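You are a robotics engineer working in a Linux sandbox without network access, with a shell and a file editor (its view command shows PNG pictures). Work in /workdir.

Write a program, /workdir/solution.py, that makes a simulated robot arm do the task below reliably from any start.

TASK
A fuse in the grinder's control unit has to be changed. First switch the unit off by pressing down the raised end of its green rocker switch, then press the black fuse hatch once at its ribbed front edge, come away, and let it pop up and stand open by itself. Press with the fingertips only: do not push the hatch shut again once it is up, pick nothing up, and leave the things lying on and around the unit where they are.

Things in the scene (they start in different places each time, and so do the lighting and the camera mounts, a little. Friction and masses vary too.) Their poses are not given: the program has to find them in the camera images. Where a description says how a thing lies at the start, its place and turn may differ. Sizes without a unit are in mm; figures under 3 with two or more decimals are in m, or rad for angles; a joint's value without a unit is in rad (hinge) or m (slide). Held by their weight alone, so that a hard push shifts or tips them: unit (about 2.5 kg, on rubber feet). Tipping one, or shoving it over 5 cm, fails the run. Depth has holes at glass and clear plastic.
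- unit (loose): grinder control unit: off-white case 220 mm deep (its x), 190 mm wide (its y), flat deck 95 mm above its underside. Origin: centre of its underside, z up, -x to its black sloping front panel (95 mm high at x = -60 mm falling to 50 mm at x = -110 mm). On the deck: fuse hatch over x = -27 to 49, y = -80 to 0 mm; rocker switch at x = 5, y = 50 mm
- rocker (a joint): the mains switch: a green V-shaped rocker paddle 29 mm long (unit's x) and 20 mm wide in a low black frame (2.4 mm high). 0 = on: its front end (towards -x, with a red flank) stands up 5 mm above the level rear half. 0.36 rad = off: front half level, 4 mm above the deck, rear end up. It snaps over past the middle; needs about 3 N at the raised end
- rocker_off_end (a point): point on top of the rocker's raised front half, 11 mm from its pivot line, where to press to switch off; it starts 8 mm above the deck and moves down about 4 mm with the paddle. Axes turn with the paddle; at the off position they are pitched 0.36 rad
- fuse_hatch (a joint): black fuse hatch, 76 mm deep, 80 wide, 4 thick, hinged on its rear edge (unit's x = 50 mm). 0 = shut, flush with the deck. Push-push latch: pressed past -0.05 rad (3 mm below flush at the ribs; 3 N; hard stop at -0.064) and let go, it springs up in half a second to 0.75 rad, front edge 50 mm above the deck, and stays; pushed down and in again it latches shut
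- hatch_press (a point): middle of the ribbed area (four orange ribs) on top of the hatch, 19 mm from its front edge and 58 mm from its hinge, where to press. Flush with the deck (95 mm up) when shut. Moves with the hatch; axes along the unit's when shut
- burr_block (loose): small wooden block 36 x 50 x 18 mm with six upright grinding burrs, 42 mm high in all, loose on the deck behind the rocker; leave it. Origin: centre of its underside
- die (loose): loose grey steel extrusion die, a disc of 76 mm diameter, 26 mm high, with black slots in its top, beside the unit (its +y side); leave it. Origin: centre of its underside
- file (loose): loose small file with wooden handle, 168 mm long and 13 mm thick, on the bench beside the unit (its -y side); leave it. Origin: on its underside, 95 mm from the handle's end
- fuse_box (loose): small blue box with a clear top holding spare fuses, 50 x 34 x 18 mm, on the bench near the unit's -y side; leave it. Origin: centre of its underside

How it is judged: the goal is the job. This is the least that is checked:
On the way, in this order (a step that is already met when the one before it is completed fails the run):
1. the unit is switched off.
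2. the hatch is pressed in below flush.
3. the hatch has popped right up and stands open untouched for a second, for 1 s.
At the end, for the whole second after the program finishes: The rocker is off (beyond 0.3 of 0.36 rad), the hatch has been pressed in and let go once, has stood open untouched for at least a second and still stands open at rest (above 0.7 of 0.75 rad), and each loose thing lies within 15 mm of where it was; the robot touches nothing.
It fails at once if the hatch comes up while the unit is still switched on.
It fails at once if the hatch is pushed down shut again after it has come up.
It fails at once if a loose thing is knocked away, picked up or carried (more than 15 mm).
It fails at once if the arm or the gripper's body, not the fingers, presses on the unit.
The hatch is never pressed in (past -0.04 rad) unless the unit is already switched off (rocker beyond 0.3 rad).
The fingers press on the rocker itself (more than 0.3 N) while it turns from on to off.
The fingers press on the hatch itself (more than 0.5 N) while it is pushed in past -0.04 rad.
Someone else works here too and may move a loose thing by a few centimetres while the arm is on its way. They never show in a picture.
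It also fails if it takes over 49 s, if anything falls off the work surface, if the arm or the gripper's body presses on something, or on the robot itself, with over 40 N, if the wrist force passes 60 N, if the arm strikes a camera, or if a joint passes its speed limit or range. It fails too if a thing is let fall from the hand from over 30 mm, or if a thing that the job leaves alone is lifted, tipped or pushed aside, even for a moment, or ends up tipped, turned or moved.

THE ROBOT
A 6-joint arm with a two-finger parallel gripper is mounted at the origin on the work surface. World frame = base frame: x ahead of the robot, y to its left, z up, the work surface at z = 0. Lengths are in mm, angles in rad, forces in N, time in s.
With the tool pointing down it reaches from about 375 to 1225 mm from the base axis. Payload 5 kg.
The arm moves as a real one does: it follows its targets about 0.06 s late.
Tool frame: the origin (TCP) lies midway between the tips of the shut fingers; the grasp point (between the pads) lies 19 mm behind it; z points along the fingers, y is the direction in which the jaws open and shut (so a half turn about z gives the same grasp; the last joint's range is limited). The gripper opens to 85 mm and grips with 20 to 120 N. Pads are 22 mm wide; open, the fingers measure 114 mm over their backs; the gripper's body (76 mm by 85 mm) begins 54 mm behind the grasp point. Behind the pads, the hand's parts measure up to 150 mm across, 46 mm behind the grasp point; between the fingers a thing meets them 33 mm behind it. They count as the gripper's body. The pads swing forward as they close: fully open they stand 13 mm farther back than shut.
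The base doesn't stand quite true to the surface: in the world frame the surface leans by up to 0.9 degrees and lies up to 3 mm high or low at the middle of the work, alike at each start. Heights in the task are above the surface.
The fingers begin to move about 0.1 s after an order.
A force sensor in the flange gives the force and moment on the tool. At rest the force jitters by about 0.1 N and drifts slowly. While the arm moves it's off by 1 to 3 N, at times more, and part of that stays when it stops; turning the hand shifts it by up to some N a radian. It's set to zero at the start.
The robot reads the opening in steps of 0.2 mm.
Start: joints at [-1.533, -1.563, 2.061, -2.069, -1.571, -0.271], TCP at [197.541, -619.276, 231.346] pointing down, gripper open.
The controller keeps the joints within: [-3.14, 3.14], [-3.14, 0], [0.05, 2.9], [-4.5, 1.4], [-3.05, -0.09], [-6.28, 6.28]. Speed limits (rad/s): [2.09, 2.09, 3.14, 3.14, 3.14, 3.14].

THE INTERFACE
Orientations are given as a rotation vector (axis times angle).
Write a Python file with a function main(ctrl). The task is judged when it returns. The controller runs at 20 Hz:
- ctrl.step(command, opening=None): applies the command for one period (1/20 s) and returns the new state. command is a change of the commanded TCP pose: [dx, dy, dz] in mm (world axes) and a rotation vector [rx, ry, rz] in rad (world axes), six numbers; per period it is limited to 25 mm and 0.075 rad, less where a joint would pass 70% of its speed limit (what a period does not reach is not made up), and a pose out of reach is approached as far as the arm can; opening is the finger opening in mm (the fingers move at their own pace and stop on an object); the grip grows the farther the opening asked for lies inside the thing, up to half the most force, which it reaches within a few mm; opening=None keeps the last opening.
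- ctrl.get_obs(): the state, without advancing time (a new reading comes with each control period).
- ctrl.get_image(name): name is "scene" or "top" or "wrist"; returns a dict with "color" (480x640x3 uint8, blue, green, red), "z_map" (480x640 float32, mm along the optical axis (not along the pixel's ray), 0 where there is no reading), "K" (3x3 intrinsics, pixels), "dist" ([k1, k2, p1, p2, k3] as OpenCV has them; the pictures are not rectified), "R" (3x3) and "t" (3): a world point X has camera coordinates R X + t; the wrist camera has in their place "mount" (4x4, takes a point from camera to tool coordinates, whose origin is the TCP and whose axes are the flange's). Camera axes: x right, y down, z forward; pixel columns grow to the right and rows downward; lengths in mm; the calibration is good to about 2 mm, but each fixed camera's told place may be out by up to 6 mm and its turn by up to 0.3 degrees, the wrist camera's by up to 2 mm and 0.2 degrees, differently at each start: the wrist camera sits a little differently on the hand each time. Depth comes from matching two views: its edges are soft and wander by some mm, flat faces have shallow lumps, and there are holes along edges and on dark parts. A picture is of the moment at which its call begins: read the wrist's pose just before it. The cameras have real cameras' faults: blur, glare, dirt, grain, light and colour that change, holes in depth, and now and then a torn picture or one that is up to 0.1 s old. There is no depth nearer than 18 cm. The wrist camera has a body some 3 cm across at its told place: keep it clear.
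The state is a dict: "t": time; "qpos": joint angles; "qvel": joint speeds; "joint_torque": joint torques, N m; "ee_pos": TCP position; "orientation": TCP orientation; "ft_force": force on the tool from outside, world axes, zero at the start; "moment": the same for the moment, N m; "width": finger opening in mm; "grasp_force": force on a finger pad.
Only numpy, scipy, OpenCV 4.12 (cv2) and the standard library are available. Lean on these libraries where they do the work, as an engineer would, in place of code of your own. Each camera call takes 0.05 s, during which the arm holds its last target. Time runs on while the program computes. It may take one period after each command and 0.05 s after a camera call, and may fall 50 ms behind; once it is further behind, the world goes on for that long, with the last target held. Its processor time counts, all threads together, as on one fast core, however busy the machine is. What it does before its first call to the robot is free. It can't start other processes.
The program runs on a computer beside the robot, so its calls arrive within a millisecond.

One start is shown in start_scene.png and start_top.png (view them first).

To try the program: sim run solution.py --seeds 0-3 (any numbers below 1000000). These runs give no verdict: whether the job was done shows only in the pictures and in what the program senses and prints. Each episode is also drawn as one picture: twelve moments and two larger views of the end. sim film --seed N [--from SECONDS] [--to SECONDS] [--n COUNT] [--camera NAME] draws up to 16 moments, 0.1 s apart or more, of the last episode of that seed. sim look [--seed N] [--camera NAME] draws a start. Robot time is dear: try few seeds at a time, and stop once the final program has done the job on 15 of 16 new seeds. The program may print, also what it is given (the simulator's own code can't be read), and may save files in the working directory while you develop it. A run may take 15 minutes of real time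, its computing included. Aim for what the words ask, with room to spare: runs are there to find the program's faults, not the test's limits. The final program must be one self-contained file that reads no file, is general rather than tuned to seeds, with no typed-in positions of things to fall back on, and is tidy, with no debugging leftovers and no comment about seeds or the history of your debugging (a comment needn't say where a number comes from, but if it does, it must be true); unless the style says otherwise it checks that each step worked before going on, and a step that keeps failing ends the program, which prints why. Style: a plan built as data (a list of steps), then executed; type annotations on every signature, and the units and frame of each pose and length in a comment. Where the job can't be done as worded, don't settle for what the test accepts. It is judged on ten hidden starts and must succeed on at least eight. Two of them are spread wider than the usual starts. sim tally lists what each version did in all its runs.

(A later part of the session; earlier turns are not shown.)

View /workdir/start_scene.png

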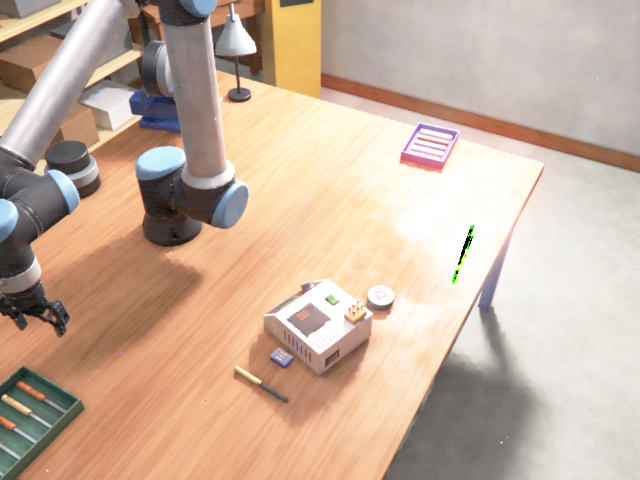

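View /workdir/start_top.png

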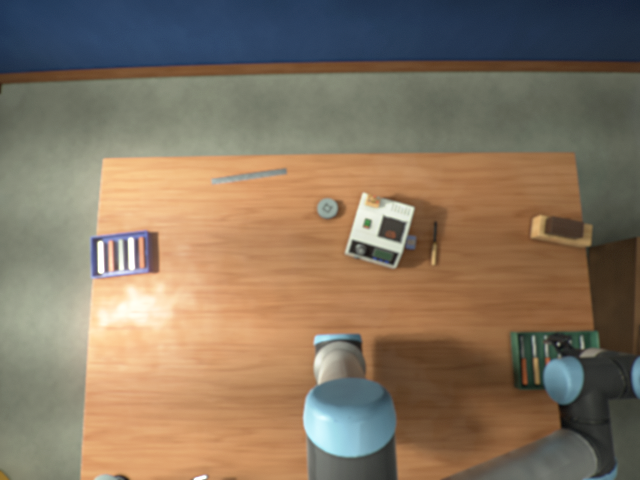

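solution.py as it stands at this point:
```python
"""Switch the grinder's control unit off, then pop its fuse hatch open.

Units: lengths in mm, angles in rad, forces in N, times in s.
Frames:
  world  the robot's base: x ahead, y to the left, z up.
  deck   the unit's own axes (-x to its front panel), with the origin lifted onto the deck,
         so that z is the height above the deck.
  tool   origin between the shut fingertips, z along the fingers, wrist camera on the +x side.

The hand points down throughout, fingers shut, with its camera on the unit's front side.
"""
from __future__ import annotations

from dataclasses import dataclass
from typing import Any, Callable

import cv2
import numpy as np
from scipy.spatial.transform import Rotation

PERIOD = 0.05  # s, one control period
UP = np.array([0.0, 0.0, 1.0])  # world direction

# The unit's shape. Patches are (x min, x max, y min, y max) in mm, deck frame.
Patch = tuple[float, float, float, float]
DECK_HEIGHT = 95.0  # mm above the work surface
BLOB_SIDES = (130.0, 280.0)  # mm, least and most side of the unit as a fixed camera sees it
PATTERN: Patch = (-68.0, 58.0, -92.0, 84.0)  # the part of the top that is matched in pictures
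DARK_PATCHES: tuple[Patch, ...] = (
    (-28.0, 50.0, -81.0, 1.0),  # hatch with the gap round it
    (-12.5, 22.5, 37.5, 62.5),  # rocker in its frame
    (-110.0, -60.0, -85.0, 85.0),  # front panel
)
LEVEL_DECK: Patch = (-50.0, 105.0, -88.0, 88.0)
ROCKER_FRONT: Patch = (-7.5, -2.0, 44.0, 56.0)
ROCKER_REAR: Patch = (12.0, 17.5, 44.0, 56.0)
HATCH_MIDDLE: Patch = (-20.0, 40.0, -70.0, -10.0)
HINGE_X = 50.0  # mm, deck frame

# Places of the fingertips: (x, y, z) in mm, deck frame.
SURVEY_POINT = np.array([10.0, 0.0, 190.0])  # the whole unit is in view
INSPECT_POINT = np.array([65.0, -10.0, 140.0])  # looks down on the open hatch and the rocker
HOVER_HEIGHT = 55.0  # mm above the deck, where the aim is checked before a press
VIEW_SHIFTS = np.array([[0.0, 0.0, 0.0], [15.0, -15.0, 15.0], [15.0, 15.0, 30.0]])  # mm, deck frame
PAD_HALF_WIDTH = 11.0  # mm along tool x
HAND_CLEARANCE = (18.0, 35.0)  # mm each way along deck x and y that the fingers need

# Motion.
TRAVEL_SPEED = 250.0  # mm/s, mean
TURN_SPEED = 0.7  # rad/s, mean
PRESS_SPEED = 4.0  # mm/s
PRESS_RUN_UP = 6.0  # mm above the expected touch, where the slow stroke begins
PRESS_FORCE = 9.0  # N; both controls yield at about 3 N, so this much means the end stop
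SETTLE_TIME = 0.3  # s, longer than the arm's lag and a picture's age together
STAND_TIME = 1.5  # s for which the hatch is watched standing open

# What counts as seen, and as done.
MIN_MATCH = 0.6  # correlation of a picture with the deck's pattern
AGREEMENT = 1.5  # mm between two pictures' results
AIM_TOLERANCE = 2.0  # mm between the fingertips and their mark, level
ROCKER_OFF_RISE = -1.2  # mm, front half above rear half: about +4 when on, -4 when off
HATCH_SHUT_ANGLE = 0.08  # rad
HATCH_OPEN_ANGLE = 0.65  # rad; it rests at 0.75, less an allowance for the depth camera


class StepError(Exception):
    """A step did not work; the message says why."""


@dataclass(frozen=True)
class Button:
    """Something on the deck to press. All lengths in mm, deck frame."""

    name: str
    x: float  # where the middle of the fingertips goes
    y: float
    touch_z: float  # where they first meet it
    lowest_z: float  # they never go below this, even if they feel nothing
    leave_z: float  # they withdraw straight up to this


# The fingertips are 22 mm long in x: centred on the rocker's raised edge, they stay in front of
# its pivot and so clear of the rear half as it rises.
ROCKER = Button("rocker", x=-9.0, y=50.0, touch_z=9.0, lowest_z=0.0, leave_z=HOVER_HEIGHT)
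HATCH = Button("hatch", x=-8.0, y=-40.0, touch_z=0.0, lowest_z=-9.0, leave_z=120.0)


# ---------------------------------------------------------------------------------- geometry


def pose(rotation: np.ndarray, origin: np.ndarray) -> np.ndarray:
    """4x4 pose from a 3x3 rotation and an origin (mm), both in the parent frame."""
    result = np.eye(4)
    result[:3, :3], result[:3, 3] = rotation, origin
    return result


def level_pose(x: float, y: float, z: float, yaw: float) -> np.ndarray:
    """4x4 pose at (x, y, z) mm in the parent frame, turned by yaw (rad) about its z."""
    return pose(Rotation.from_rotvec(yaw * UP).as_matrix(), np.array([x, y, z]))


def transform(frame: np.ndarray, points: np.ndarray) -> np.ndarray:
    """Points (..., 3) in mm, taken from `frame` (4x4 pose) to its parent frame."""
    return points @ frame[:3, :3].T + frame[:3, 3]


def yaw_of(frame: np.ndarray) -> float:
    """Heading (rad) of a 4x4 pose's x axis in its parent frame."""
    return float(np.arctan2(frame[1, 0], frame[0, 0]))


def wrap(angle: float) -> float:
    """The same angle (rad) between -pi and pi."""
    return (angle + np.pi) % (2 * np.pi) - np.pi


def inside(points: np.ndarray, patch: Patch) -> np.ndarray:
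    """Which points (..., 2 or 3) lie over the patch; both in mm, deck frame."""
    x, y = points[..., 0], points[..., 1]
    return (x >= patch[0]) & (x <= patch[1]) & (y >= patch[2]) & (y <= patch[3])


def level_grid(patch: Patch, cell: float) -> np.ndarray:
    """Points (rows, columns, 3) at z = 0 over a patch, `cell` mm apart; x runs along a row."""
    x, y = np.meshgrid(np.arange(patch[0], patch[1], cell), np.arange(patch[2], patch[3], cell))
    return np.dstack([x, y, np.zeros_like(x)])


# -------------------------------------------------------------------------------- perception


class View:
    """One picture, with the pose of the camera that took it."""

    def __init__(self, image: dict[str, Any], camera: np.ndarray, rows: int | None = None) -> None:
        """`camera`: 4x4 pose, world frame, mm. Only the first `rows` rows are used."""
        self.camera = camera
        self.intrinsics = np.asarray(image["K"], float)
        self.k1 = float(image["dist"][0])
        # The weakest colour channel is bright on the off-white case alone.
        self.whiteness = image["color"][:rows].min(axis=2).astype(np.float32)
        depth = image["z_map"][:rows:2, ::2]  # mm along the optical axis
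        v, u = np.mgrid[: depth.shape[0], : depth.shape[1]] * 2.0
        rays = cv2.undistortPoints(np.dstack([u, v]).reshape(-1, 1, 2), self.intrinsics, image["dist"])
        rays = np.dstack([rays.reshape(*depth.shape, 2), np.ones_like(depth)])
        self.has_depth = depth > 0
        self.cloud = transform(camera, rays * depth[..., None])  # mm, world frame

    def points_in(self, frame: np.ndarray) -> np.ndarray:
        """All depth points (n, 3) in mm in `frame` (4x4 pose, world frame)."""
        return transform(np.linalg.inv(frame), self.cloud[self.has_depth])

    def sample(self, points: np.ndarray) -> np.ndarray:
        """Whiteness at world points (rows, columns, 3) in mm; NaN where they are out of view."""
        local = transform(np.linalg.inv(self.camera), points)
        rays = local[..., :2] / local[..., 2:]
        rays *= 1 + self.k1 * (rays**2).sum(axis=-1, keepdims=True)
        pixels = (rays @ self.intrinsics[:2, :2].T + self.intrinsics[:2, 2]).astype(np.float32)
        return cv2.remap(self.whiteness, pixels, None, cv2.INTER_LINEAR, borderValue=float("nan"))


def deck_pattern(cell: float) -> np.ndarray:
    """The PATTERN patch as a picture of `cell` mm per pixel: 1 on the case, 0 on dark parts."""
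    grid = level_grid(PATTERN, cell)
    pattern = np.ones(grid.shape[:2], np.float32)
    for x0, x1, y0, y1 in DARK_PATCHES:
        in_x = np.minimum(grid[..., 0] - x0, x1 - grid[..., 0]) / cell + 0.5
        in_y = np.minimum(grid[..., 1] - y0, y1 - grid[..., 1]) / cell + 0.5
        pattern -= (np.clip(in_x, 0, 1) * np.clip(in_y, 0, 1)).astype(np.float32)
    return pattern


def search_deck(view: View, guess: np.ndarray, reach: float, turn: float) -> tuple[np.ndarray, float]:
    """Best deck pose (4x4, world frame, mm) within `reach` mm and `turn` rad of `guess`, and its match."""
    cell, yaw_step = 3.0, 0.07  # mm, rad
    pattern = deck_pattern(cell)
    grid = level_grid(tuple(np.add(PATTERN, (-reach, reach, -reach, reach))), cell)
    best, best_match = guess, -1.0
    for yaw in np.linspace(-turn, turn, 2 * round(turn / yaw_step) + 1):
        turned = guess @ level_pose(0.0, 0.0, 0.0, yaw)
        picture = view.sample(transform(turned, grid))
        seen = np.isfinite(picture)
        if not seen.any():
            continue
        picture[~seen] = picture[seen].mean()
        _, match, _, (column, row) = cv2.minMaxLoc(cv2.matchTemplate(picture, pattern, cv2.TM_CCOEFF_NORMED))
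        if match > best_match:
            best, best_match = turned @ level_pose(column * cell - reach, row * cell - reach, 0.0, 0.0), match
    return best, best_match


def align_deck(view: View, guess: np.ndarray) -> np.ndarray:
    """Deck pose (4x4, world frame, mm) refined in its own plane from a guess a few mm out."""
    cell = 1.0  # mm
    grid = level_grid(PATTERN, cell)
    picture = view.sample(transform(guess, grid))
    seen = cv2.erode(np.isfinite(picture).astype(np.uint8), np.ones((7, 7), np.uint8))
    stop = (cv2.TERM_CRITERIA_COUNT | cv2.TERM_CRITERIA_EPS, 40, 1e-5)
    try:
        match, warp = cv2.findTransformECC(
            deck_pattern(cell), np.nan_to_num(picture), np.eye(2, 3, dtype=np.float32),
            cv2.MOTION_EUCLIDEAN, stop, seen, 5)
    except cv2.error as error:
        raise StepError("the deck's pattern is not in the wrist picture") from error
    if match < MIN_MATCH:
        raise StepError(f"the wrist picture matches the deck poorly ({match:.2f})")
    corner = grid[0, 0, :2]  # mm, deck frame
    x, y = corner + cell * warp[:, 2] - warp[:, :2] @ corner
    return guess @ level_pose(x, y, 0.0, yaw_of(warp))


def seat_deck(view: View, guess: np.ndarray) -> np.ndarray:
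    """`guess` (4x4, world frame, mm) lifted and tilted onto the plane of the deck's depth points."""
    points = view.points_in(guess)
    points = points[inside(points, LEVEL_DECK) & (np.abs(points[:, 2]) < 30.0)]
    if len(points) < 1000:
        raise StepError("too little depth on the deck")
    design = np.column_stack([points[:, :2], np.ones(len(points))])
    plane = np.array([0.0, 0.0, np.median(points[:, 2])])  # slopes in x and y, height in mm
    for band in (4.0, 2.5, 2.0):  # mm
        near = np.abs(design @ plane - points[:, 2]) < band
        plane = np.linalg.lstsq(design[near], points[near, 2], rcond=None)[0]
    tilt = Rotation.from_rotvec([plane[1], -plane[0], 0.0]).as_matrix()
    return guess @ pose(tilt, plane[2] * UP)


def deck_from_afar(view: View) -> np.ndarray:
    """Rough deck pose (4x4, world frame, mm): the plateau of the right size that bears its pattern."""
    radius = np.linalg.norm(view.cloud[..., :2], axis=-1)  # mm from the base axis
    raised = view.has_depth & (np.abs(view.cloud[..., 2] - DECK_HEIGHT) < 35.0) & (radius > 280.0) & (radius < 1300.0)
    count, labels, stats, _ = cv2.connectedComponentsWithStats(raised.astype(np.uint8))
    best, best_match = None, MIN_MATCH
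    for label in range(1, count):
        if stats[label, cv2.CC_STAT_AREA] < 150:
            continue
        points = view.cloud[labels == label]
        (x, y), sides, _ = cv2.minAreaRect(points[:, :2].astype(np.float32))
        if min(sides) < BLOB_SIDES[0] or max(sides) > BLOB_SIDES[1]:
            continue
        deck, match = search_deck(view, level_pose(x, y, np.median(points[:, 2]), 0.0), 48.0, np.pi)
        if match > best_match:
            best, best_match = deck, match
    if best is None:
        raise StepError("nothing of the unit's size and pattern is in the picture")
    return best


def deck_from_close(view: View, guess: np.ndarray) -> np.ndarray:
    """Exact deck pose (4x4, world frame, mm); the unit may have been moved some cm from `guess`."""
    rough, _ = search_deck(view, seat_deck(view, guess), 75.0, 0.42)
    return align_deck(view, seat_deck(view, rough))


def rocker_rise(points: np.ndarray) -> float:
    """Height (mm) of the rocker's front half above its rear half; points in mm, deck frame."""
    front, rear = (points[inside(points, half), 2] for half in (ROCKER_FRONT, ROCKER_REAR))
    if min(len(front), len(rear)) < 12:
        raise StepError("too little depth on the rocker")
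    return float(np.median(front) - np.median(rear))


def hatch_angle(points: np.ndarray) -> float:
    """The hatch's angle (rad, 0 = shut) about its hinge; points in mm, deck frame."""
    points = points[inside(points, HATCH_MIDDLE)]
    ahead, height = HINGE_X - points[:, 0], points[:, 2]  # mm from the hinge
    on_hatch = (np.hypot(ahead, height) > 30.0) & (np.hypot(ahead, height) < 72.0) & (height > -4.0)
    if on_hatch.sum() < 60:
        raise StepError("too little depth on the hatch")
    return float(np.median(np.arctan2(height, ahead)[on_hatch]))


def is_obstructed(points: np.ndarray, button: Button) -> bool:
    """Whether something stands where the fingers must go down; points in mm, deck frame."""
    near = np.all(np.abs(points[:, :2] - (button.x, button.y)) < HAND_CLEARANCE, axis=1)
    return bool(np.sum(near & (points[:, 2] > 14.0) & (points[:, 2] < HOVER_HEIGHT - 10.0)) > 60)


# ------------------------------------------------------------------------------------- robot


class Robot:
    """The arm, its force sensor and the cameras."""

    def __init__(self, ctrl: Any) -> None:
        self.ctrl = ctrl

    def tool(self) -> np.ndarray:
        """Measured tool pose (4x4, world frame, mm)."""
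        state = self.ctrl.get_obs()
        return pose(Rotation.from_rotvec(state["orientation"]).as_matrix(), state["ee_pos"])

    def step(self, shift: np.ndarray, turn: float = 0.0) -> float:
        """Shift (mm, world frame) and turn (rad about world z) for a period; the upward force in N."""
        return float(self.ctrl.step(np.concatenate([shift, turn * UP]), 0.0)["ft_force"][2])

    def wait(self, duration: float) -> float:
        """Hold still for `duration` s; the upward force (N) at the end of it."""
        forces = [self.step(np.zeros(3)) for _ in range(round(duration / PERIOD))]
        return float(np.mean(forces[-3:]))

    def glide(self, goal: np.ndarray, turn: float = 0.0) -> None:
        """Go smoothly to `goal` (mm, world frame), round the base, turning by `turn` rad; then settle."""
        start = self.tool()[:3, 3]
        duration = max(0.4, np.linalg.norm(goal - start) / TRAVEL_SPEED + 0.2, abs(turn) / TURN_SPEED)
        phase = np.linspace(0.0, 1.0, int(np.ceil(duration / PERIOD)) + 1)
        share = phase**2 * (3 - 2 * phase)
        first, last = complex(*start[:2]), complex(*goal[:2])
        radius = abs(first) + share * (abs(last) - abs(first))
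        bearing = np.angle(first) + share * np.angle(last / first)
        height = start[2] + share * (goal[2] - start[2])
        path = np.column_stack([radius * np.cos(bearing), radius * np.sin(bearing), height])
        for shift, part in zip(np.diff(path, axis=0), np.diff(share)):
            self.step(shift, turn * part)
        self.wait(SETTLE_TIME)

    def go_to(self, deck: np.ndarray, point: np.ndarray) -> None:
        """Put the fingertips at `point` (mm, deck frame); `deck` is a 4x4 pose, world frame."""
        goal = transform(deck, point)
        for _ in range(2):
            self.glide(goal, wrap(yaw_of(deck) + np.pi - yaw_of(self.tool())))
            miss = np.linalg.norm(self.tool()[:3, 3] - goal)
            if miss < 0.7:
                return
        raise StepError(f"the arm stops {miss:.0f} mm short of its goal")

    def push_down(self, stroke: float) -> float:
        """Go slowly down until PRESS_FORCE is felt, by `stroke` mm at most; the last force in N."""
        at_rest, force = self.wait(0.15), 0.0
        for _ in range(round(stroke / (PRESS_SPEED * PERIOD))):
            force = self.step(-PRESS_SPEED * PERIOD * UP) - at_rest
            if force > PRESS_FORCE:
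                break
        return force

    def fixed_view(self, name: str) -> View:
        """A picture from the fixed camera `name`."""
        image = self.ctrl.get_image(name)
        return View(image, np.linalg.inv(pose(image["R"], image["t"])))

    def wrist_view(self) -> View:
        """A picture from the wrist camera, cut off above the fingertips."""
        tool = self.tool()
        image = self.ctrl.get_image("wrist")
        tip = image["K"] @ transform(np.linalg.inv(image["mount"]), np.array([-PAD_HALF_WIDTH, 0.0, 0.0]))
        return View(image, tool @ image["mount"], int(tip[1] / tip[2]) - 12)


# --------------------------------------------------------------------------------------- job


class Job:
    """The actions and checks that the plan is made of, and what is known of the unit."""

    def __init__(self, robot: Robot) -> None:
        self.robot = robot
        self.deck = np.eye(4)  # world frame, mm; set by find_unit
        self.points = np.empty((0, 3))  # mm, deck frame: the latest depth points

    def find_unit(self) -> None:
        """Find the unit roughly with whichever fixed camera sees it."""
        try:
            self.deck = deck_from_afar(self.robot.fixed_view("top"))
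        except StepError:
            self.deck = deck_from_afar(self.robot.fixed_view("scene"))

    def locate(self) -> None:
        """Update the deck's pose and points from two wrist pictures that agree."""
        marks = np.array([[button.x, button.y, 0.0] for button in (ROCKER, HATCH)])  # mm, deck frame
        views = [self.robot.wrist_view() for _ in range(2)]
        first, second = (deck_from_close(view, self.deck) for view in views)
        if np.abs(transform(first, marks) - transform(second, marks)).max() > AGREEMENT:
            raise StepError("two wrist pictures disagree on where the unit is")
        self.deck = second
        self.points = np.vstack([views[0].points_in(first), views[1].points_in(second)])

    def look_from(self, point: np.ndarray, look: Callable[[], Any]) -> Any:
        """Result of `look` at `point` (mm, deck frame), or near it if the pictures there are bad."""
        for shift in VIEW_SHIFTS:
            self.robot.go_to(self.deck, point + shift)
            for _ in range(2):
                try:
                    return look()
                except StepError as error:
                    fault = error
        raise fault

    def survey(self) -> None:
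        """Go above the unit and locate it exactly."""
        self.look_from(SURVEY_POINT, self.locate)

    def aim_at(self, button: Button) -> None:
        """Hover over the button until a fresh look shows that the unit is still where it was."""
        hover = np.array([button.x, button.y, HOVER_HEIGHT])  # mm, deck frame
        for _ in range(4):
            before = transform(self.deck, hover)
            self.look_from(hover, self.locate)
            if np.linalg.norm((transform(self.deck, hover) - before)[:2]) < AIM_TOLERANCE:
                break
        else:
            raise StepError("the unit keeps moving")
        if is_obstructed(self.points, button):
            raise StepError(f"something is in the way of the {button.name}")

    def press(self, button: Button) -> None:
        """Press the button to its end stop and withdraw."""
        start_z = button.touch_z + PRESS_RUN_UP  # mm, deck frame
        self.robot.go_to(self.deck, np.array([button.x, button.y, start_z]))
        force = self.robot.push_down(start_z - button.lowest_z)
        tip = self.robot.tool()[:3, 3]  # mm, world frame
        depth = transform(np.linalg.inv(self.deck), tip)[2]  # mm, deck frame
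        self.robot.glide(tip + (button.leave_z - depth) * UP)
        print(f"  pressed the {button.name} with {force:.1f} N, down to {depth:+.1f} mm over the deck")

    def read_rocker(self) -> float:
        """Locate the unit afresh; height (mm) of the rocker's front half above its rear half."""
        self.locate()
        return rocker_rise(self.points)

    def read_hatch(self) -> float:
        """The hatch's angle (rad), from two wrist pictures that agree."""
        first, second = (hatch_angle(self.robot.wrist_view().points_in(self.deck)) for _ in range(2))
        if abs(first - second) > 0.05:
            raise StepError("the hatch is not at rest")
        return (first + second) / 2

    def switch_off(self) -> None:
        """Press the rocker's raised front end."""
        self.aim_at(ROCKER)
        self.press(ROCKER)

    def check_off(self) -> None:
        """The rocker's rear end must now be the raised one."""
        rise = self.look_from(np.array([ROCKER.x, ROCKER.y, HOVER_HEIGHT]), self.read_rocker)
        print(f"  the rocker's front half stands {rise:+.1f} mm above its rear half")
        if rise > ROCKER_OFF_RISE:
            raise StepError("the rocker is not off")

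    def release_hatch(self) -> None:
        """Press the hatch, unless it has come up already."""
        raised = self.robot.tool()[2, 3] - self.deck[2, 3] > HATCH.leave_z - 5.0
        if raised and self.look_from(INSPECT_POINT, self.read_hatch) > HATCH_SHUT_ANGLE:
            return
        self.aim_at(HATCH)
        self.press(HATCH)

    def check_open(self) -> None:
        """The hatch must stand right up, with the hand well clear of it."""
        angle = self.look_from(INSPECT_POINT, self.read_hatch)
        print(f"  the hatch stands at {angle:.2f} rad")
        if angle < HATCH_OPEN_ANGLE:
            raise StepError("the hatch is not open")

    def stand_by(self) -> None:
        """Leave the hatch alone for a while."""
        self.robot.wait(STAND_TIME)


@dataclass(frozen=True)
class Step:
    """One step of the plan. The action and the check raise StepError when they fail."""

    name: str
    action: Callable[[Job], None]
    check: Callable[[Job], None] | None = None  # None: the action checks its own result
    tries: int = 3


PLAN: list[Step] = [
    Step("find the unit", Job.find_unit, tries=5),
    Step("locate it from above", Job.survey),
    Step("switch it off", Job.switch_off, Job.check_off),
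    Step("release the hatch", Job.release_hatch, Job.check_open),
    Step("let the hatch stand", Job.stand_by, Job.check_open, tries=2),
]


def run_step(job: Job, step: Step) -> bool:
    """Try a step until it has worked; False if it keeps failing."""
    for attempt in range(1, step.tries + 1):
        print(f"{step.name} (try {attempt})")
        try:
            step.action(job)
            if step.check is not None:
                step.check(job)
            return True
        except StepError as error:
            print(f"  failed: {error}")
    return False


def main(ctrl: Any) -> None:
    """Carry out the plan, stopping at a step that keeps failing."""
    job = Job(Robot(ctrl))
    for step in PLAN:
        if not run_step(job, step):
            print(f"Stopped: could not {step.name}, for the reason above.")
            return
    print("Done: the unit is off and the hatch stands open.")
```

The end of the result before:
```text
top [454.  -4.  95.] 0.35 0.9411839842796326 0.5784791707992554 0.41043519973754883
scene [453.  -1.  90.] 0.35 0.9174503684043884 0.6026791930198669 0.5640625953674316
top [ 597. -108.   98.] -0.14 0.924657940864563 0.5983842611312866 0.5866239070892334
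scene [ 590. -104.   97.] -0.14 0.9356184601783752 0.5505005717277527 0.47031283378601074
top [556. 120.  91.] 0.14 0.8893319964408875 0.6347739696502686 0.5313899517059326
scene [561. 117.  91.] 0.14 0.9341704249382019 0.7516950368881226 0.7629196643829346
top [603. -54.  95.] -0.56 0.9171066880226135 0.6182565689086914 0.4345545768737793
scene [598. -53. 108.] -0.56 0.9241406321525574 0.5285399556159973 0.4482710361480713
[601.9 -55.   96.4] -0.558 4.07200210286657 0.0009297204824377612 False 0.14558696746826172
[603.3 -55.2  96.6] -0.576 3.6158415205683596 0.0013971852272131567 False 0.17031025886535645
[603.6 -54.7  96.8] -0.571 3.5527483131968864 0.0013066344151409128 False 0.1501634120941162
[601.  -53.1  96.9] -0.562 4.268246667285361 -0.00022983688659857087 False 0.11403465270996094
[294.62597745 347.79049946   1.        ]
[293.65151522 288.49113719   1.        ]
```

```bash
cd /workdir; cat > off2.py <<'E'
import pickle,glob,time,numpy as np
from solution import *
g=level_pose(650,-40,105,-.4);A=[]
for o,im in pickle.load(open('data/p1_613.pkl','rb'))[2:]:
    v=View(im,pose(Rotation.from_rotvec(o['orientation']).as_matrix(),o['ee_pos'])@im['mount'],280)
    k=deck_from_close(v,g)
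    for i in range(3):
        print(k[:3,3].round(1),round(yaw_of(k),3),end=' | ');k0=k;k=align_deck(v,k)
    print()
    p=np.nan_to_num(v.sample(transform(k0,level_grid(PATTERN,.25)))).astype(np.uint8);p=cv2.cvtColor(p,cv2.COLOR_GRAY2BGR)
    p[cv2.Canny((deck_pattern(.25)*255).astype(np.uint8),50,100)>0]=(0,0,255);A.append(p)
cv2.imwrite('v.png',np.hstack(A))
E
python3 off2.py
```

View /workdir/v.png

```text
[601.9 -55.   96.4] -0.558 | [601.9 -55.   96.4] -0.558 | [601.9 -55.   96.4] -0.558 | 
[603.3 -55.2  96.6] -0.576 | [603.3 -55.2  96.6] -0.576 | [603.4 -55.2  96.6] -0.576 | 
[603.6 -54.7  96.8] -0.571 | [603.5 -54.7  96.8] -0.572 | [603.6 -54.7  96.8] -0.572 | 
[601.1 -53.1  97. ] -0.562 | [601.  -53.1  97. ] -0.563 | [601.  -53.1  97. ] -0.564 |
```

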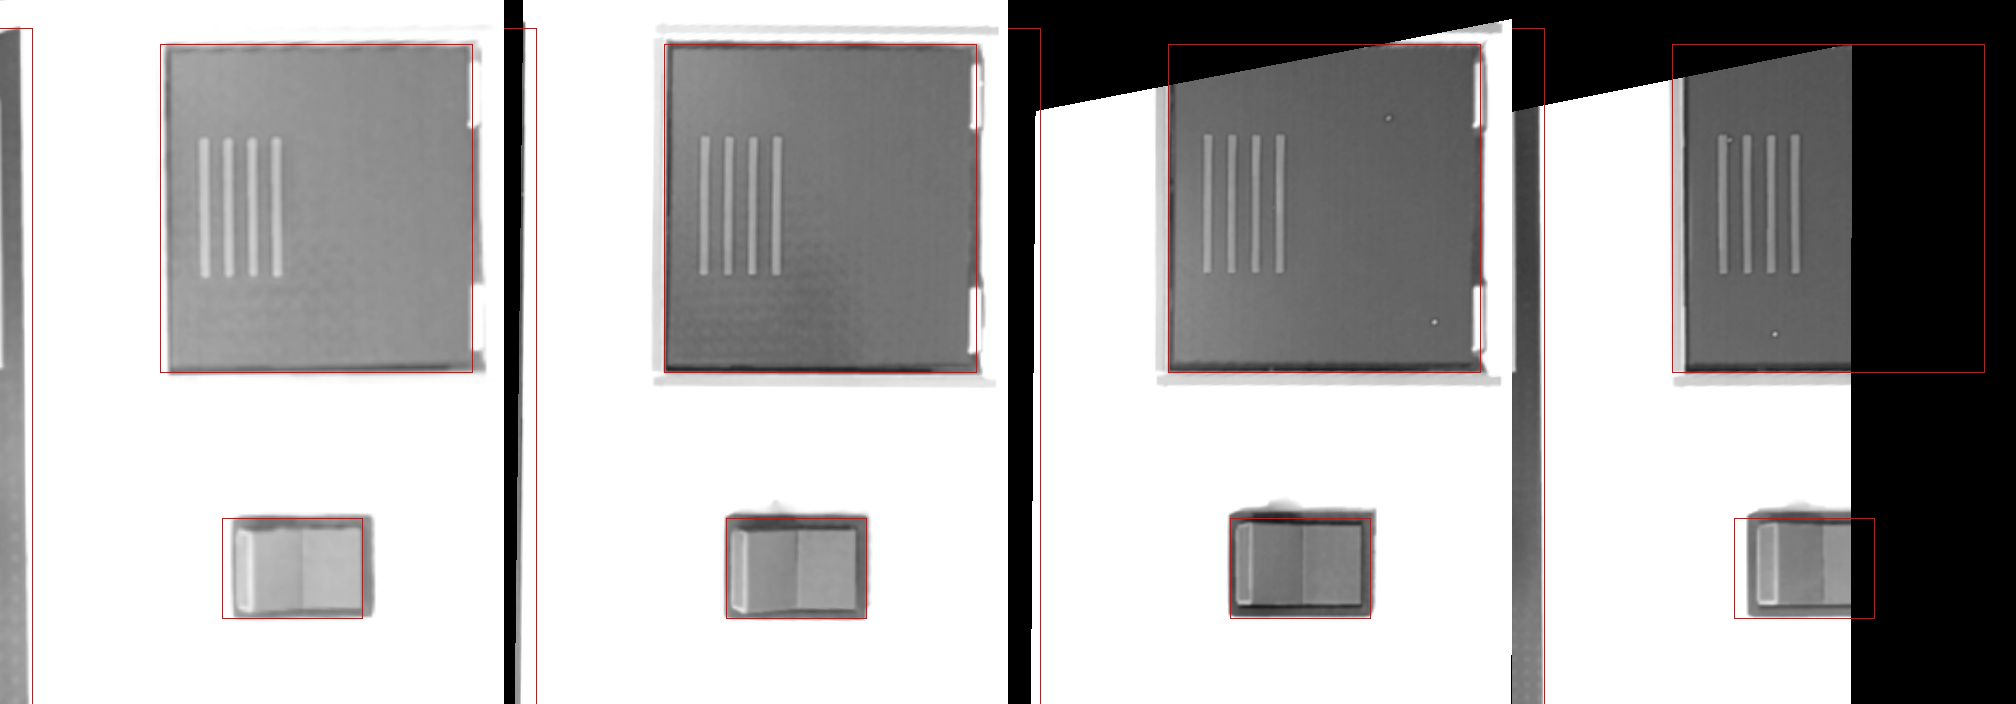

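```bash
cd /workdir; python3 - <<'E'
s=open('solution.py').read()
def r(a,b):
    global s
    assert a in s,a
    s=s.replace(a,b)
r("(-68.0, 58.0, -92.0, 84.0)","(-72.0, 58.0, -92.0, 84.0)")
r("(-28.0, 50.0, -81.0, 1.0)","(-28.0, 51.0, -81.0, 1.0)")
r("(-110.0, -60.0, -85.0, 85.0),  # front panel","(-110.0, -64.0, -85.0, 85.0),  # the black part of the front panel")
r("np.array([-PAD_HALF_WIDTH, 0.0, 0.0])","np.array([PAD_HALF_WIDTH, 0.0, 0.0])")
r("int(tip[1] / tip[2]) - 12","int(tip[1] / tip[2]) - 10")
r("HOVER_HEIGHT = 55.0  # mm above the deck, where the aim is checked before a press\n",
  "HOVER_HEIGHT = 60.0  # mm above the deck: clear of the burr block, and far enough off for depth\n"
  "HOVER_SETBACK = 35.0  # mm behind a button, so that the fingers do not hide it\n")
r('''withdraw straight up to this
''','''withdraw straight up to this

    def point(self, z: float, setback: float = 0.0) -> np.ndarray:
        """The point `z` mm above the deck and `setback` mm behind the button (deck frame)."""
        return np.array([self.x + setback, self.y, z])
''')
r("np.array([[button.x, button.y, 0.0] for button in (ROCKER, HATCH)])","np.array([ROCKER.point(0.0), HATCH.point(0.0)])")
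r("hover = np.array([button.x, button.y, HOVER_HEIGHT])","hover = button.point(HOVER_HEIGHT, HOVER_SETBACK)")
r("        self.robot.go_to(self.deck, np.array([button.x, button.y, start_z]))\n","        self.robot.go_to(self.deck, button.point(HOVER_HEIGHT))\n        self.robot.go_to(self.deck, button.point(start_z))\n")
r("np.array([ROCKER.x, ROCKER.y, HOVER_HEIGHT])","ROCKER.point(HOVER_HEIGHT, HOVER_SETBACK)")
open('solution.py','w').write(s)
E
python3 off2.py; cat solution.py rec.txt > dev.py; sim run dev.py --seeds 0-2
```

```text
[603.6 -56.   96.4] -0.568 | [603.7 -56.   96.4] -0.568 | [603.7 -56.   96.4] -0.568 | 
[603.1 -55.   96.6] -0.58 | [603.1 -55.   96.6] -0.58 | [603.1 -55.   96.6] -0.58 | 
[603.3 -54.5  96.8] -0.577 | [603.3 -54.5  96.8] -0.577 | [603.3 -54.5  96.8] -0.577 | 
[603.4 -54.7  97. ] -0.571 | [603.5 -54.7  97. ] -0.569 | [603.5 -54.7  97. ] -0.571 | 
seed 0: ran (21.75 s)
  peaks (forces smoothed over 0.04 s; joint_speed as a share of its limit): {'wrist_N': 11.75, 'joint_speed': 0.49}
  printed:
    find the unit (try 1)
    locate it from above (try 1)
       t=3.95 [603.5 -55.8  96.5] -0.567
    switch it off (try 1)
       t=5.10 [603.8 -54.9  96.9] -0.575
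      pressed the rocker with 11.4 N, down to +3.8 mm over the deck
       t=11.10 [603.9 -55.   96.9] -0.575
      the rocker's front half stands -3.8 mm above its rear half
    release the hatch (try 1)
       t=12.10 [603.4 -55.8  96.5] -0.567
      pressed the hatch with 9.7 N, down to -3.6 mm over the deck
      the hatch stands at 0.75 rad
    let the hatch stand (try 1)
      the hatch stands at 0.75 rad
    Done: the unit is off and the hatch stands open.
    saved 6034
seed 1: ran (21.95 s)
  peaks (forces smoothed over 0.04 s; joint_speed as a share of its limit): {'wrist_N': 12.01, 'joint_speed': 0.42}
  printed:
    find the unit (try 1)
    locate it from above (try 1)
       t=4.00 [565.1 108.8  97.3] 0.136
    switch it off (try 1)
       t=5.15 [565.  110.3  97.2] 0.121
      pressed the rocker with 10.2 N, down to +3.6 mm over the deck
       t=11.20 [564.9 110.1  97.2] 0.121
      the rocker's front half stands -3.9 mm above its rear half
    release the hatch (try 1)
       t=12.20 [565.1 109.2  96.9] 0.128
      pressed the hatch with 11.3 N, down to -3.9 mm over the deck
      the hatch stands at 0.74 rad
    let the hatch stand (try 1)
      the hatch stands at 0.74 rad
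    Done: the unit is off and the hatch stands open.
    saved 5650
seed 2: ran (21.0 s)
  peaks (forces smoothed over 0.04 s; joint_speed as a share of its limit): {'wrist_N': 12.8, 'joint_speed': 0.5}
  printed:
    find the unit (try 1)
    locate it from above (try 1)
       t=3.35 [ 594.7 -110.9   96.1] -0.173
    switch it off (try 1)
       t=4.55 [ 594.9 -109.5   96.1] -0.181
      pressed the rocker with 11.8 N, down to +4.2 mm over the deck
       t=10.45 [ 594.8 -109.5   96.1] -0.183
      the rocker's front half stands -4.1 mm above its rear half
    release the hatch (try 1)
       t=11.45 [ 594.4 -110.8   96. ] -0.172
      pressed the hatch with 10.2 N, down to -3.2 mm over the deck
      the hatch stands at 0.75 rad
    let the hatch stand (try 1)
      the hatch stands at 0.75 rad
    Done: the unit is off and the hatch stands open.
    saved 5946
seed 0 drawn, picture: /workdir/pics/film_9_0.png
seed 1 drawn, picture: /workdir/pics/film_9_1.png
seed 2 drawn, picture: /workdir/pics/film_9_2.png
3 run
```

View /workdir/pics/film_9_1.png

```bash
cd /workdir; cat > tr.py <<'E'
import pickle,sys,numpy as np,cv2
from solution import *
for k in sys.argv[1:]:
    L=pickle.load(open(f'data/r_{k}.pkl','rb'));D=np.linalg.inv(L['decks'][-1][1])
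    print(k)
    for c,o in L['obs']:
        p=transform(D,o['ee_pos'])
        if p[2]<(17 if p[1]>0 else 8) or (c[2]>0 and p[1]<0 and p[0]<0 and p[2]<100 and o['t']>13): print('%.2f'%o['t'],p.round(2),round(c[2],1),o['ft_force'].round(1),o['width'])
E
python3 tr.py 5650; sim film --seed 1 --from 15.3 --to 17.3 --n 16 --camera wrist
```

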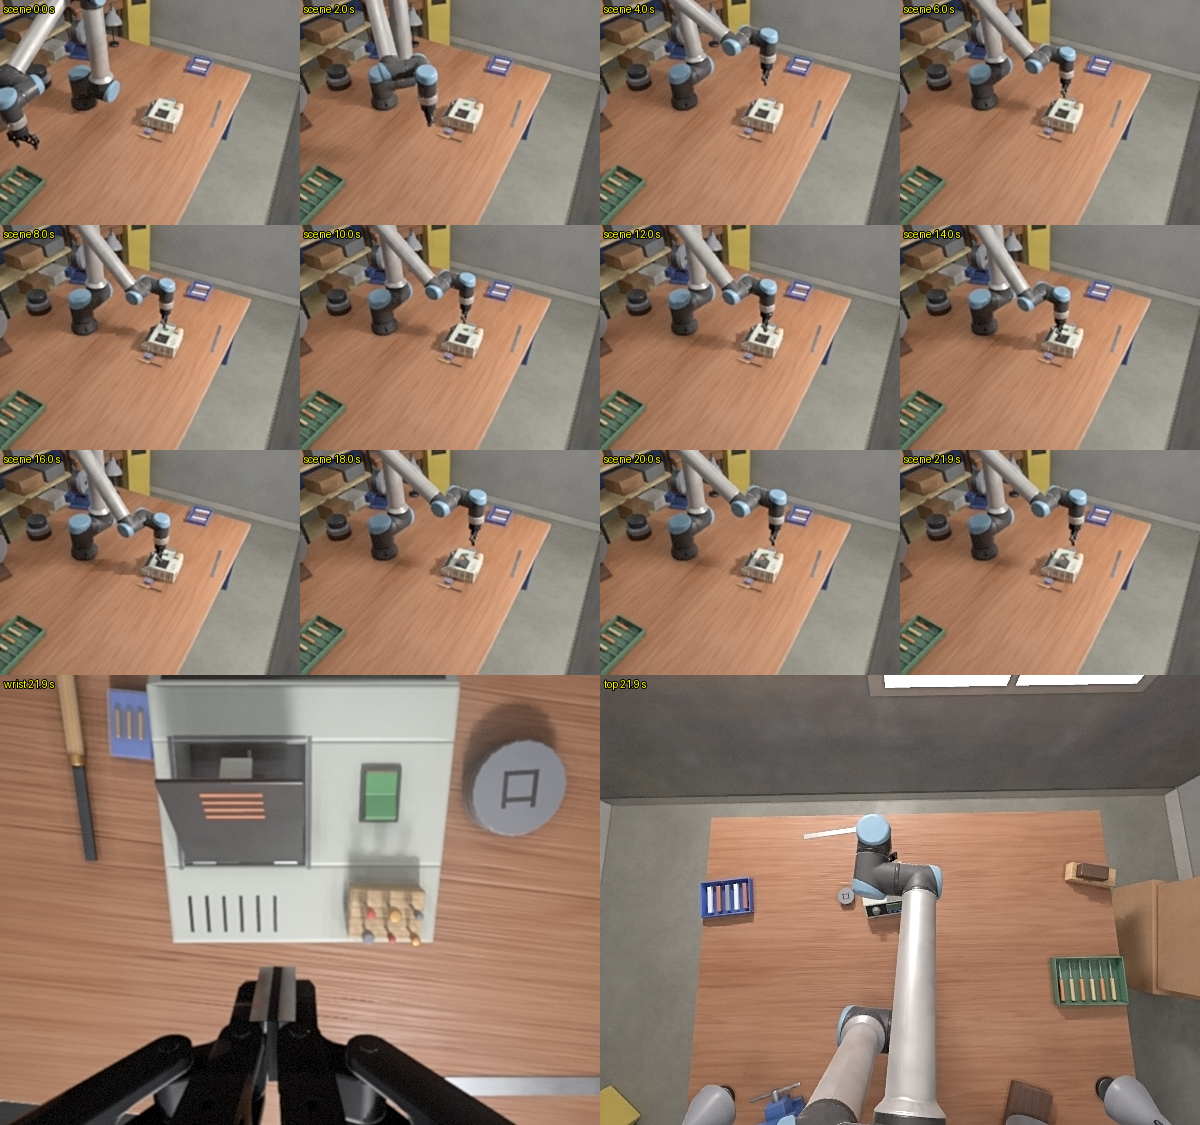

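```text
5650
6.30 [-9.08 51.15 15.28] 0.0 [-8.8  2.3 -1.6] 0.0
6.35 [-9.   51.13 14.84] 0.0 [-9.1  2.3 -0.4] 0.0
6.40 [-8.8  51.11 15.01] 0.0 [-9.   2.5  0.4] 0.0
6.45 [-8.68 51.11 15.16] 0.0 [-8.9  2.4  0.1] 0.0
6.50 [-8.65 51.12 15.23] 0.0 [-8.8  2.3  0.1] 0.0
6.55 [-8.65 51.1  15.24] 0.0 [-8.7  2.5  0.1] 0.0
6.60 [-8.63 51.1  15.27] 0.0 [-8.6  2.5  0. ] 0.0
6.65 [-8.62 51.1  15.29] 0.0 [-8.8  2.5  0.1] 0.0
6.70 [-8.63 51.1  15.29] 0.0 [-8.8  2.4  0.1] 0.0
6.75 [-8.62 51.1  15.26] -0.2 [-8.6  2.5  0.3] 0.0
6.80 [-8.63 51.09 15.09] -0.2 [-8.8  2.6 -0.3] 0.0
6.85 [-8.63 51.11 14.91] -0.2 [-8.7  2.7  0. ] 0.0
6.90 [-8.64 51.11 14.69] -0.2 [-8.7  2.5 -0. ] 0.0
6.95 [-8.64 51.11 14.48] -0.2 [-8.8  2.7  0.2] 0.0
7.00 [-8.63 51.1  14.3 ] -0.2 [-8.5  2.5  0.2] 0.0
7.05 [-8.65 51.11 14.08] -0.2 [-8.2  2.3 -0. ] 0.0
7.10 [-8.66 51.12 13.88] -0.2 [-8.6  2.3  0.2] 0.0
7.15 [-8.65 51.11 13.7 ] -0.2 [-8.6  2.5  0.4] 0.0
7.20 [-8.65 51.11 13.49] -0.2 [-8.8  2.2  0.1] 0.0
7.25 [-8.65 51.1  13.29] -0.2 [-8.9  2.2  0.2] 0.0
7.30 [-8.68 51.11 13.08] -0.2 [-8.8  2.  -0. ] 0.0
7.35 [-8.66 51.11 12.89] -0.2 [-9.1  1.9  0.3] 0.0
7.40 [-8.67 51.11 12.68] -0.2 [-8.7  2.   0.4] 0.0
7.45 [-8.67 51.12 12.48] -0.2 [-8.7  2.2  0.5] 0.0
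7.50 [-8.67 51.11 12.29] -0.2 [-9.   2.3  0.6] 0.0
7.55 [-8.68 51.11 12.07] -0.2 [-9.   2.1  0.3] 0.0
7.60 [-8.67 51.11 11.89] -0.2 [-8.8  2.3  0.3] 0.0
7.65 [-8.67 51.1  11.68] -0.2 [-8.8  2.   0.3] 0.0
7.70 [-8.67 51.11 11.5 ] -0.2 [-8.6  2.   0.4] 0.0
7.75 [-8.67 51.11 11.3 ] -0.2 [-8.7  1.8  0.7] 0.0
7.80 [-8.69 51.11 11.07] -0.2 [-8.8  2.2  0.9] 0.0
7.85 [-8.68 51.1  10.88] -0.2 [-8.9  2.5  0.5] 0.0
7.90 [-8.68 51.11 10.69] -0.2 [-8.6  2.2  0.5] 0.0
7.95 [-8.7  51.11 10.48] -0.2 [-8.4  2.1  0.5] 0.0
8.00 [-8.69 51.12 10.29] -0.2 [-8.6  2.2  0.7] 0.0
8.05 [-8.69 51.1  10.09] -0.2 [-8.7  2.4  0.4] 0.0
8.10 [-8.7  51.11  9.88] -0.2 [-8.7  2.1  0.7] 0.0
8.15 [-8.71 51.12  9.68] -0.2 [-8.4  2.2  0.7] 0.0
8.20 [-8.7  51.12  9.48] -0.2 [-8.4  2.6  0.4] 0.0
8.25 [-8.72 51.11  9.27] -0.2 [-8.8  2.3  0.4] 0.0
8.30 [-8.72 51.11  9.08] -0.2 [-8.8  2.3  0.8] 0.0
8.35 [-8.68 51.11  8.91] -0.2 [-9.1  2.1  1.9] 0.0
8.40 [-8.64 51.1   8.75] -0.2 [-9.7  2.2  3.7] 0.0
8.45 [-8.61 51.1   8.6 ] -0.2 [-10.6   2.3   4.6] -0.0
8.50 [-8.62 51.1   8.43] -0.2 [-11.5   2.1   6.3] -0.0
8.55 [-8.62 51.12  8.24] -0.2 [-9.6  2.5  2.6] 0.0
8.60 [-8.62 51.09  8.03] -0.2 [-10.5   2.5   3.9] 0.0
8.65 [-8.61 51.1   7.85] -0.2 [-11.2   2.2   5.1] 0.0
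8.70 [-8.65 51.1   7.62] -0.2 [-9.6  2.1  1. ] 0.0
8.75 [-8.71 51.11  7.34] -0.2 [-9.3  2.1  1.2] 0.0
8.80 [-8.74 51.12  7.11] -0.2 [-10.    2.2   1.8] 0.0
8.85 [-8.74 51.11  6.9 ] -0.2 [-9.9  2.1  2. ] 0.0
8.90 [-8.76 51.11  6.7 ] -0.2 [-9.8  2.1  1.4] 0.0
8.95 [-8.75 51.12  6.5 ] -0.2 [-9.4  2.3  0.7] 0.0
9.00 [-8.75 51.1   6.29] -0.2 [-9.2  2.2  0.8] 0.0
9.05 [-8.75 51.12  6.08] -0.2 [-8.6  2.3  0.2] 0.0
9.10 [-8.74 51.11  5.89] -0.2 [-8.9  2.1  0.5] 0.0
9.15 [-8.75 51.12  5.69] -0.2 [-9.   2.1  1.4] 0.0
9.20 [-8.74 51.12  5.49] -0.2 [-8.6  2.3  0.6] 0.0
9.25 [-8.73 51.11  5.3 ] -0.2 [-8.4  2.4  0.5] 0.0
9.30 [-8.75 51.12  5.08] -0.2 [-8.6  2.5  0.5] 0.0
9.35 [-8.75 51.12  4.89] -0.2 [-8.9  2.2  0.4] 0.0
9.40 [-8.76 51.12  4.67] -0.2 [-8.9  2.4  0.1] 0.0
9.45 [-8.76 51.12  4.49] -0.2 [-8.9  2.3  0.4] 0.0
9.50 [-8.75 51.12  4.28] -0.2 [-8.7  2.3  0.2] 0.0
9.55 [-8.76 51.13  4.09] -0.2 [-8.6  2.6  0.7] 0.0
9.60 [-8.71 51.13  3.96] -0.2 [-11.2   2.5   5.8] 0.0
9.65 [-8.66 51.12  3.86] -0.2 [-13.9   2.   10.3] 0.0
9.70 [-8.71 51.12  4.1 ] 1.9 [-9.7  2.3  1.5] 0.0
9.75 [-8.99 51.13  5.86] 5.2 [-9.1  2.4 -1. ] 0.0
9.80 [-9.12 51.14 10.54] 7.5 [-8.8  1.5 -0.1] 0.0
13.40 [ -8.42 -39.89   5.96] 0.0 [-8.8  1.9 -1. ] 0.0
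13.45 [ -8.34 -39.92   5.57] 0.0 [-8.7  1.9  0.2] 0.0
13.50 [ -8.16 -39.96   5.71] 0.0 [-8.8  2.3  0.6] 0.0
13.55 [ -8.07 -39.97   5.84] 0.0 [-8.5  2.4  0.5] 0.0
13.60 [ -8.02 -40.     5.94] 0.0 [-8.5  2.2  0.4] 0.0
13.65 [ -8.01 -40.     5.96] 0.0 [-8.4  2.4  0.3] 0.0
13.70 [ -8.   -39.99   5.97] 0.0 [-8.7  2.3  0.2] 0.0
13.75 [ -7.98 -40.     5.99] 0.0 [-8.6  2.3  0.3] 0.0
13.80 [ -8.   -39.99   5.98] 0.0 [-8.6  2.4  0.3] 0.0
13.85 [ -7.98 -39.99   5.97] -0.2 [-8.6  2.4  0.1] 0.0
13.90 [ -7.99 -40.     5.81] -0.2 [-8.6  2.4  0.2] 0.0
13.95 [ -8.   -40.01   5.61] -0.2 [-8.8  2.4  0.1] 0.0
14.00 [ -8.  -40.    5.4] -0.2 [-8.5  2.3  0.3] 0.0
14.05 [ -8.01 -40.01   5.2 ] -0.2 [-8.5  2.3  0.4] 0.0
14.10 [ -8.   -39.99   5.  ] -0.2 [-8.9  2.5  0.3] 0.0
14.15 [ -8.01 -39.99   4.8 ] -0.2 [-8.4  2.3  0.3] 0.0
14.20 [ -8.02 -39.99   4.58] -0.2 [-8.4  2.5  0.5] 0.0
14.25 [ -8.02 -40.01   4.38] -0.2 [-8.6  2.3  0.7] 0.0
14.30 [ -8.02 -40.02   4.2 ] -0.2 [-8.6  2.3  0.3] 0.0
14.35 [ -8.02 -39.99   4.  ] -0.2 [-8.7  2.2  0.4] 0.0
14.40 [ -8.02 -40.     3.8 ] -0.2 [-8.9  2.4  0.4] 0.0
14.45 [ -8.02 -39.99   3.6 ] -0.2 [-9.3  2.5  0.1] 0.0
14.50 [ -8.03 -40.     3.4 ] -0.2 [-9.1  2.7 -0.2] 0.0
14.55 [ -8.03 -39.99   3.2 ] -0.2 [-8.9  2.5  0.1] 0.0
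14.60 [ -8.02 -39.99   3.  ] -0.2 [-8.6  2.5  0. ] 0.0
14.65 [ -8.05 -39.99   2.77] -0.2 [-8.7  2.2  0.3] 0.0
14.70 [ -8.03 -40.     2.6 ] -0.2 [-8.4  2.5  0.2] 0.0
14.75 [ -8.04 -39.98   2.39] -0.2 [-8.5  2.2  0.1] 0.0
14.80 [ -8.04 -40.     2.19] -0.2 [-8.7  2.4  0.1] 0.0
14.85 [ -8.04 -40.     1.99] -0.2 [-8.8  2.5  0.5] 0.0
14.90 [ -8.06 -39.99   1.77] -0.2 [-8.7  2.5  0.2] 0.0
14.95 [ -8.06 -39.99   1.59] -0.2 [-8.9  2.3  0.2] 0.0
15.00 [ -8.05 -39.99   1.39] -0.2 [-8.6  2.1  0.4] 0.0
15.05 [ -8.05 -40.     1.19] -0.2 [-9.   2.5  0.2] 0.0
15.10 [ -8.04 -40.     1.01] -0.2 [-8.8  1.8  0.4] 0.0
15.15 [ -8.04 -40.     0.8 ] -0.2 [-8.9  1.8  0.2] 0.0
15.20 [ -8.07 -39.99   0.58] -0.2 [-8.7  1.9  0. ] 0.0
15.25 [ -8.06 -39.99   0.4 ] -0.2 [-8.8  2.3 -0. ] 0.0
15.30 [ -8.06 -39.99   0.19] -0.2 [-9.   2.4 -0.1] 0.0
15.35 [ -8.06 -39.99   0.  ] -0.2 [-8.5  2.1  0.2] 0.0
15.40 [ -8.05 -40.    -0.19] -0.2 [-9.4  2.1  2.3] 0.0
15.45 [ -8.04 -40.01  -0.36] -0.2 [-10.1   1.9   2.7] 0.0
15.50 [ -8.04 -40.01  -0.54] -0.2 [-10.    2.    2.5] 0.0
15.55 [ -8.05 -40.    -0.75] -0.2 [-10.2   2.    2.6] 0.0
15.60 [ -8.04 -40.01  -0.94] -0.2 [-10.3   1.8   2.5] 0.0
15.65 [ -8.06 -40.    -1.14] -0.2 [-10.4   2.    2.6] 0.0
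15.70 [ -8.04 -40.03  -1.33] -0.2 [-11.2   1.6   4.1] 0.0
15.75 [ -8.02 -40.01  -1.48] -0.2 [-11.1   2.5   2.6] 0.0
15.80 [ -8.04 -40.01  -1.7 ] -0.2 [-10.4   2.1   2.4] 0.0
15.85 [ -8.05 -40.02  -1.92] -0.2 [-10.6   2.2   3. ] 0.0
15.90 [ -8.06 -40.    -2.12] -0.2 [-10.6   2.1   2.6] 0.0
15.95 [ -8.05 -40.02  -2.33] -0.2 [-10.6   2.    3. ] 0.0
16.00 [ -8.06 -40.02  -2.53] -0.2 [-10.6   1.8   2.9] 0.0
16.05 [ -8.05 -40.01  -2.73] -0.2 [-10.7   2.1   2.9] 0.0
16.10 [ -8.06 -40.01  -2.92] -0.2 [-10.6   1.9   3.1] 0.0
16.15 [ -8.06 -40.    -3.13] -0.2 [-10.4   2.    3. ] 0.0
16.20 [ -8.06 -40.    -3.32] -0.2 [-10.8   2.1   3.1] 0.0
16.25 [ -8.05 -40.02  -3.52] -0.2 [-11.1   2.1   4.6] 0.0
16.30 [ -8.01 -40.02  -3.65] -0.2 [-12.3   2.4   7. ] 0.0
16.35 [ -7.97 -40.05  -3.79] -0.2 [-13.7   2.    9.3] 0.0
16.40 [ -7.94 -40.06  -3.92] -0.2 [-14.7   2.   11.6] 0.0
16.45 [ -8.   -40.06  -3.74] 1.8 [-12.7   2.5   7.5] 0.0
16.50 [ -8.21 -39.97  -2.02] 5.1 [-8.2  2.  -1. ] 0.0
16.55 [ -8.34 -39.94   2.58] 7.8 [-8.8  2.  -2.3] 0.0
16.60 [ -8.36 -39.91   9.98] 9.9 [-9.   2.3 -2.2] 0.0
16.65 [ -8.21 -39.92  19.75] 11.6 [-8.9  1.8 -1.1] 0.0
16.70 [ -7.99 -39.98  31.23] 12.6 [-8.3  2.6 -1.2] 0.0
16.75 [ -7.74 -40.01  43.87] 13.2 [-9.4  2.8  0.1] 0.0
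16.80 [ -7.5  -40.05  57.07] 13.2 [-8.6  2.6 -0.2] 0.0
16.85 [ -7.26 -40.07  70.29] 12.6 [-7.6  2.1 -1.3] 0.0
16.90 [ -7.03 -40.12  82.99] 11.6 [-7.6  1.9  0. ] 0.0
16.95 [ -6.82 -40.16  94.62] 9.9 [-8.7  1.9  2.5] 0.0
picture: /workdir/pics/part_0_1.png
```

View /workdir/pics/part_0_1.png

```bash
cd /workdir; cat > tr2.py <<'E'
import pickle,sys,glob,numpy as np,cv2
from solution import *
for f in sorted(glob.glob('data/r_*')):
    L=pickle.load(open(f,'rb'));D=np.linalg.inv(L['decks'][-1][1])
    for side in(1,-1):
        print(f,side,' '.join('%.1f'%o['ft_force'][2] for c,o in L['obs'] if abs(c[2]+.2)<1e-6 and side*transform(D,o['ee_pos'])[1]>0 and transform(D,o['ee_pos'])[2]<(10 if side>0 else 1)))
E
python3 tr2.py
```

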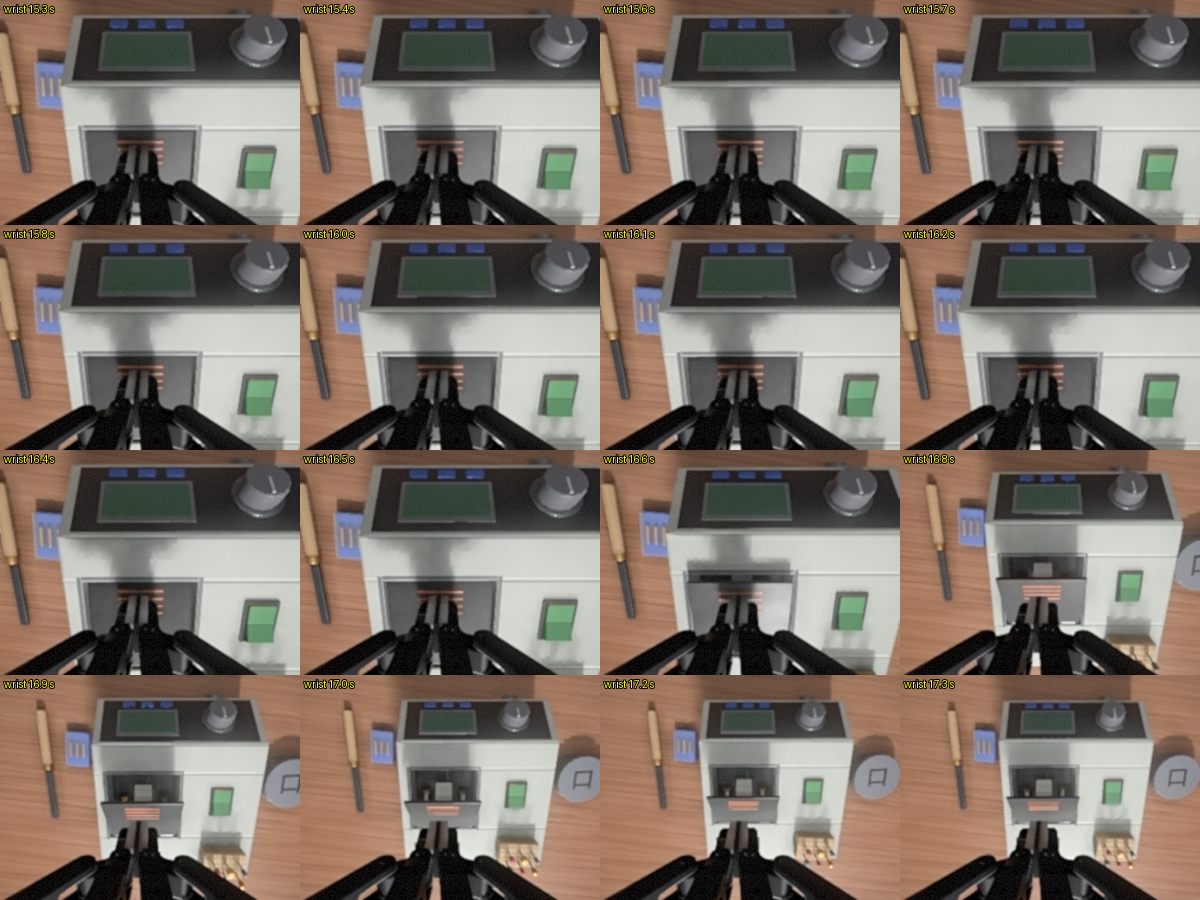

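```text
data/r_5650.pkl 1 0.7 0.7 0.4 0.4 0.8 1.9 3.7 4.6 6.3 2.6 3.9 5.1 1.0 1.2 1.8 2.0 1.4 0.7 0.8 0.2 0.5 1.4 0.6 0.5 0.5 0.4 0.1 0.4 0.2 0.7 5.8 10.3
data/r_5650.pkl -1 0.2 0.0 -0.0 -0.1 0.2 2.3 2.7 2.5 2.6 2.5 2.6 4.1 2.6 2.4 3.0 2.6 3.0 2.9 2.9 3.1 3.0 3.1 4.6 7.0 9.3 11.6
data/r_5946.pkl 1 0.2 0.3 1.3 3.2 4.2 5.3 6.5 3.4 4.4 3.0 1.1 1.7 1.8 1.6 0.5 0.9 0.9 0.4 1.1 0.2 0.1 0.1 0.0 -0.0 0.2 0.2 -0.1 3.8 8.3 12.3
data/r_5946.pkl -1 0.0 -0.0 1.6 2.5 2.3 2.7 2.8 2.7 3.7 5.2 3.1 2.9 2.9 2.9 3.0 3.1 3.2 2.9 2.8 3.4 5.6 8.2 10.5
data/r_6034.pkl 1 -0.2 0.2 0.1 1.1 3.1 4.1 5.8 7.0 4.7 5.6 4.1 0.0 0.4 1.3 1.4 1.4 0.4 0.6 0.1 1.0 0.0 0.1 0.1 0.1 0.3 0.2 0.2 0.3 3.7 7.6 11.4
data/r_6034.pkl -1 -0.2 0.3 0.3 0.1 1.3 2.7 2.5 2.5 2.6 2.6 3.6 5.2 7.7 2.3 2.6 2.3 2.7 2.8 2.6 2.7 3.0 2.9 5.5 7.5 9.7
```

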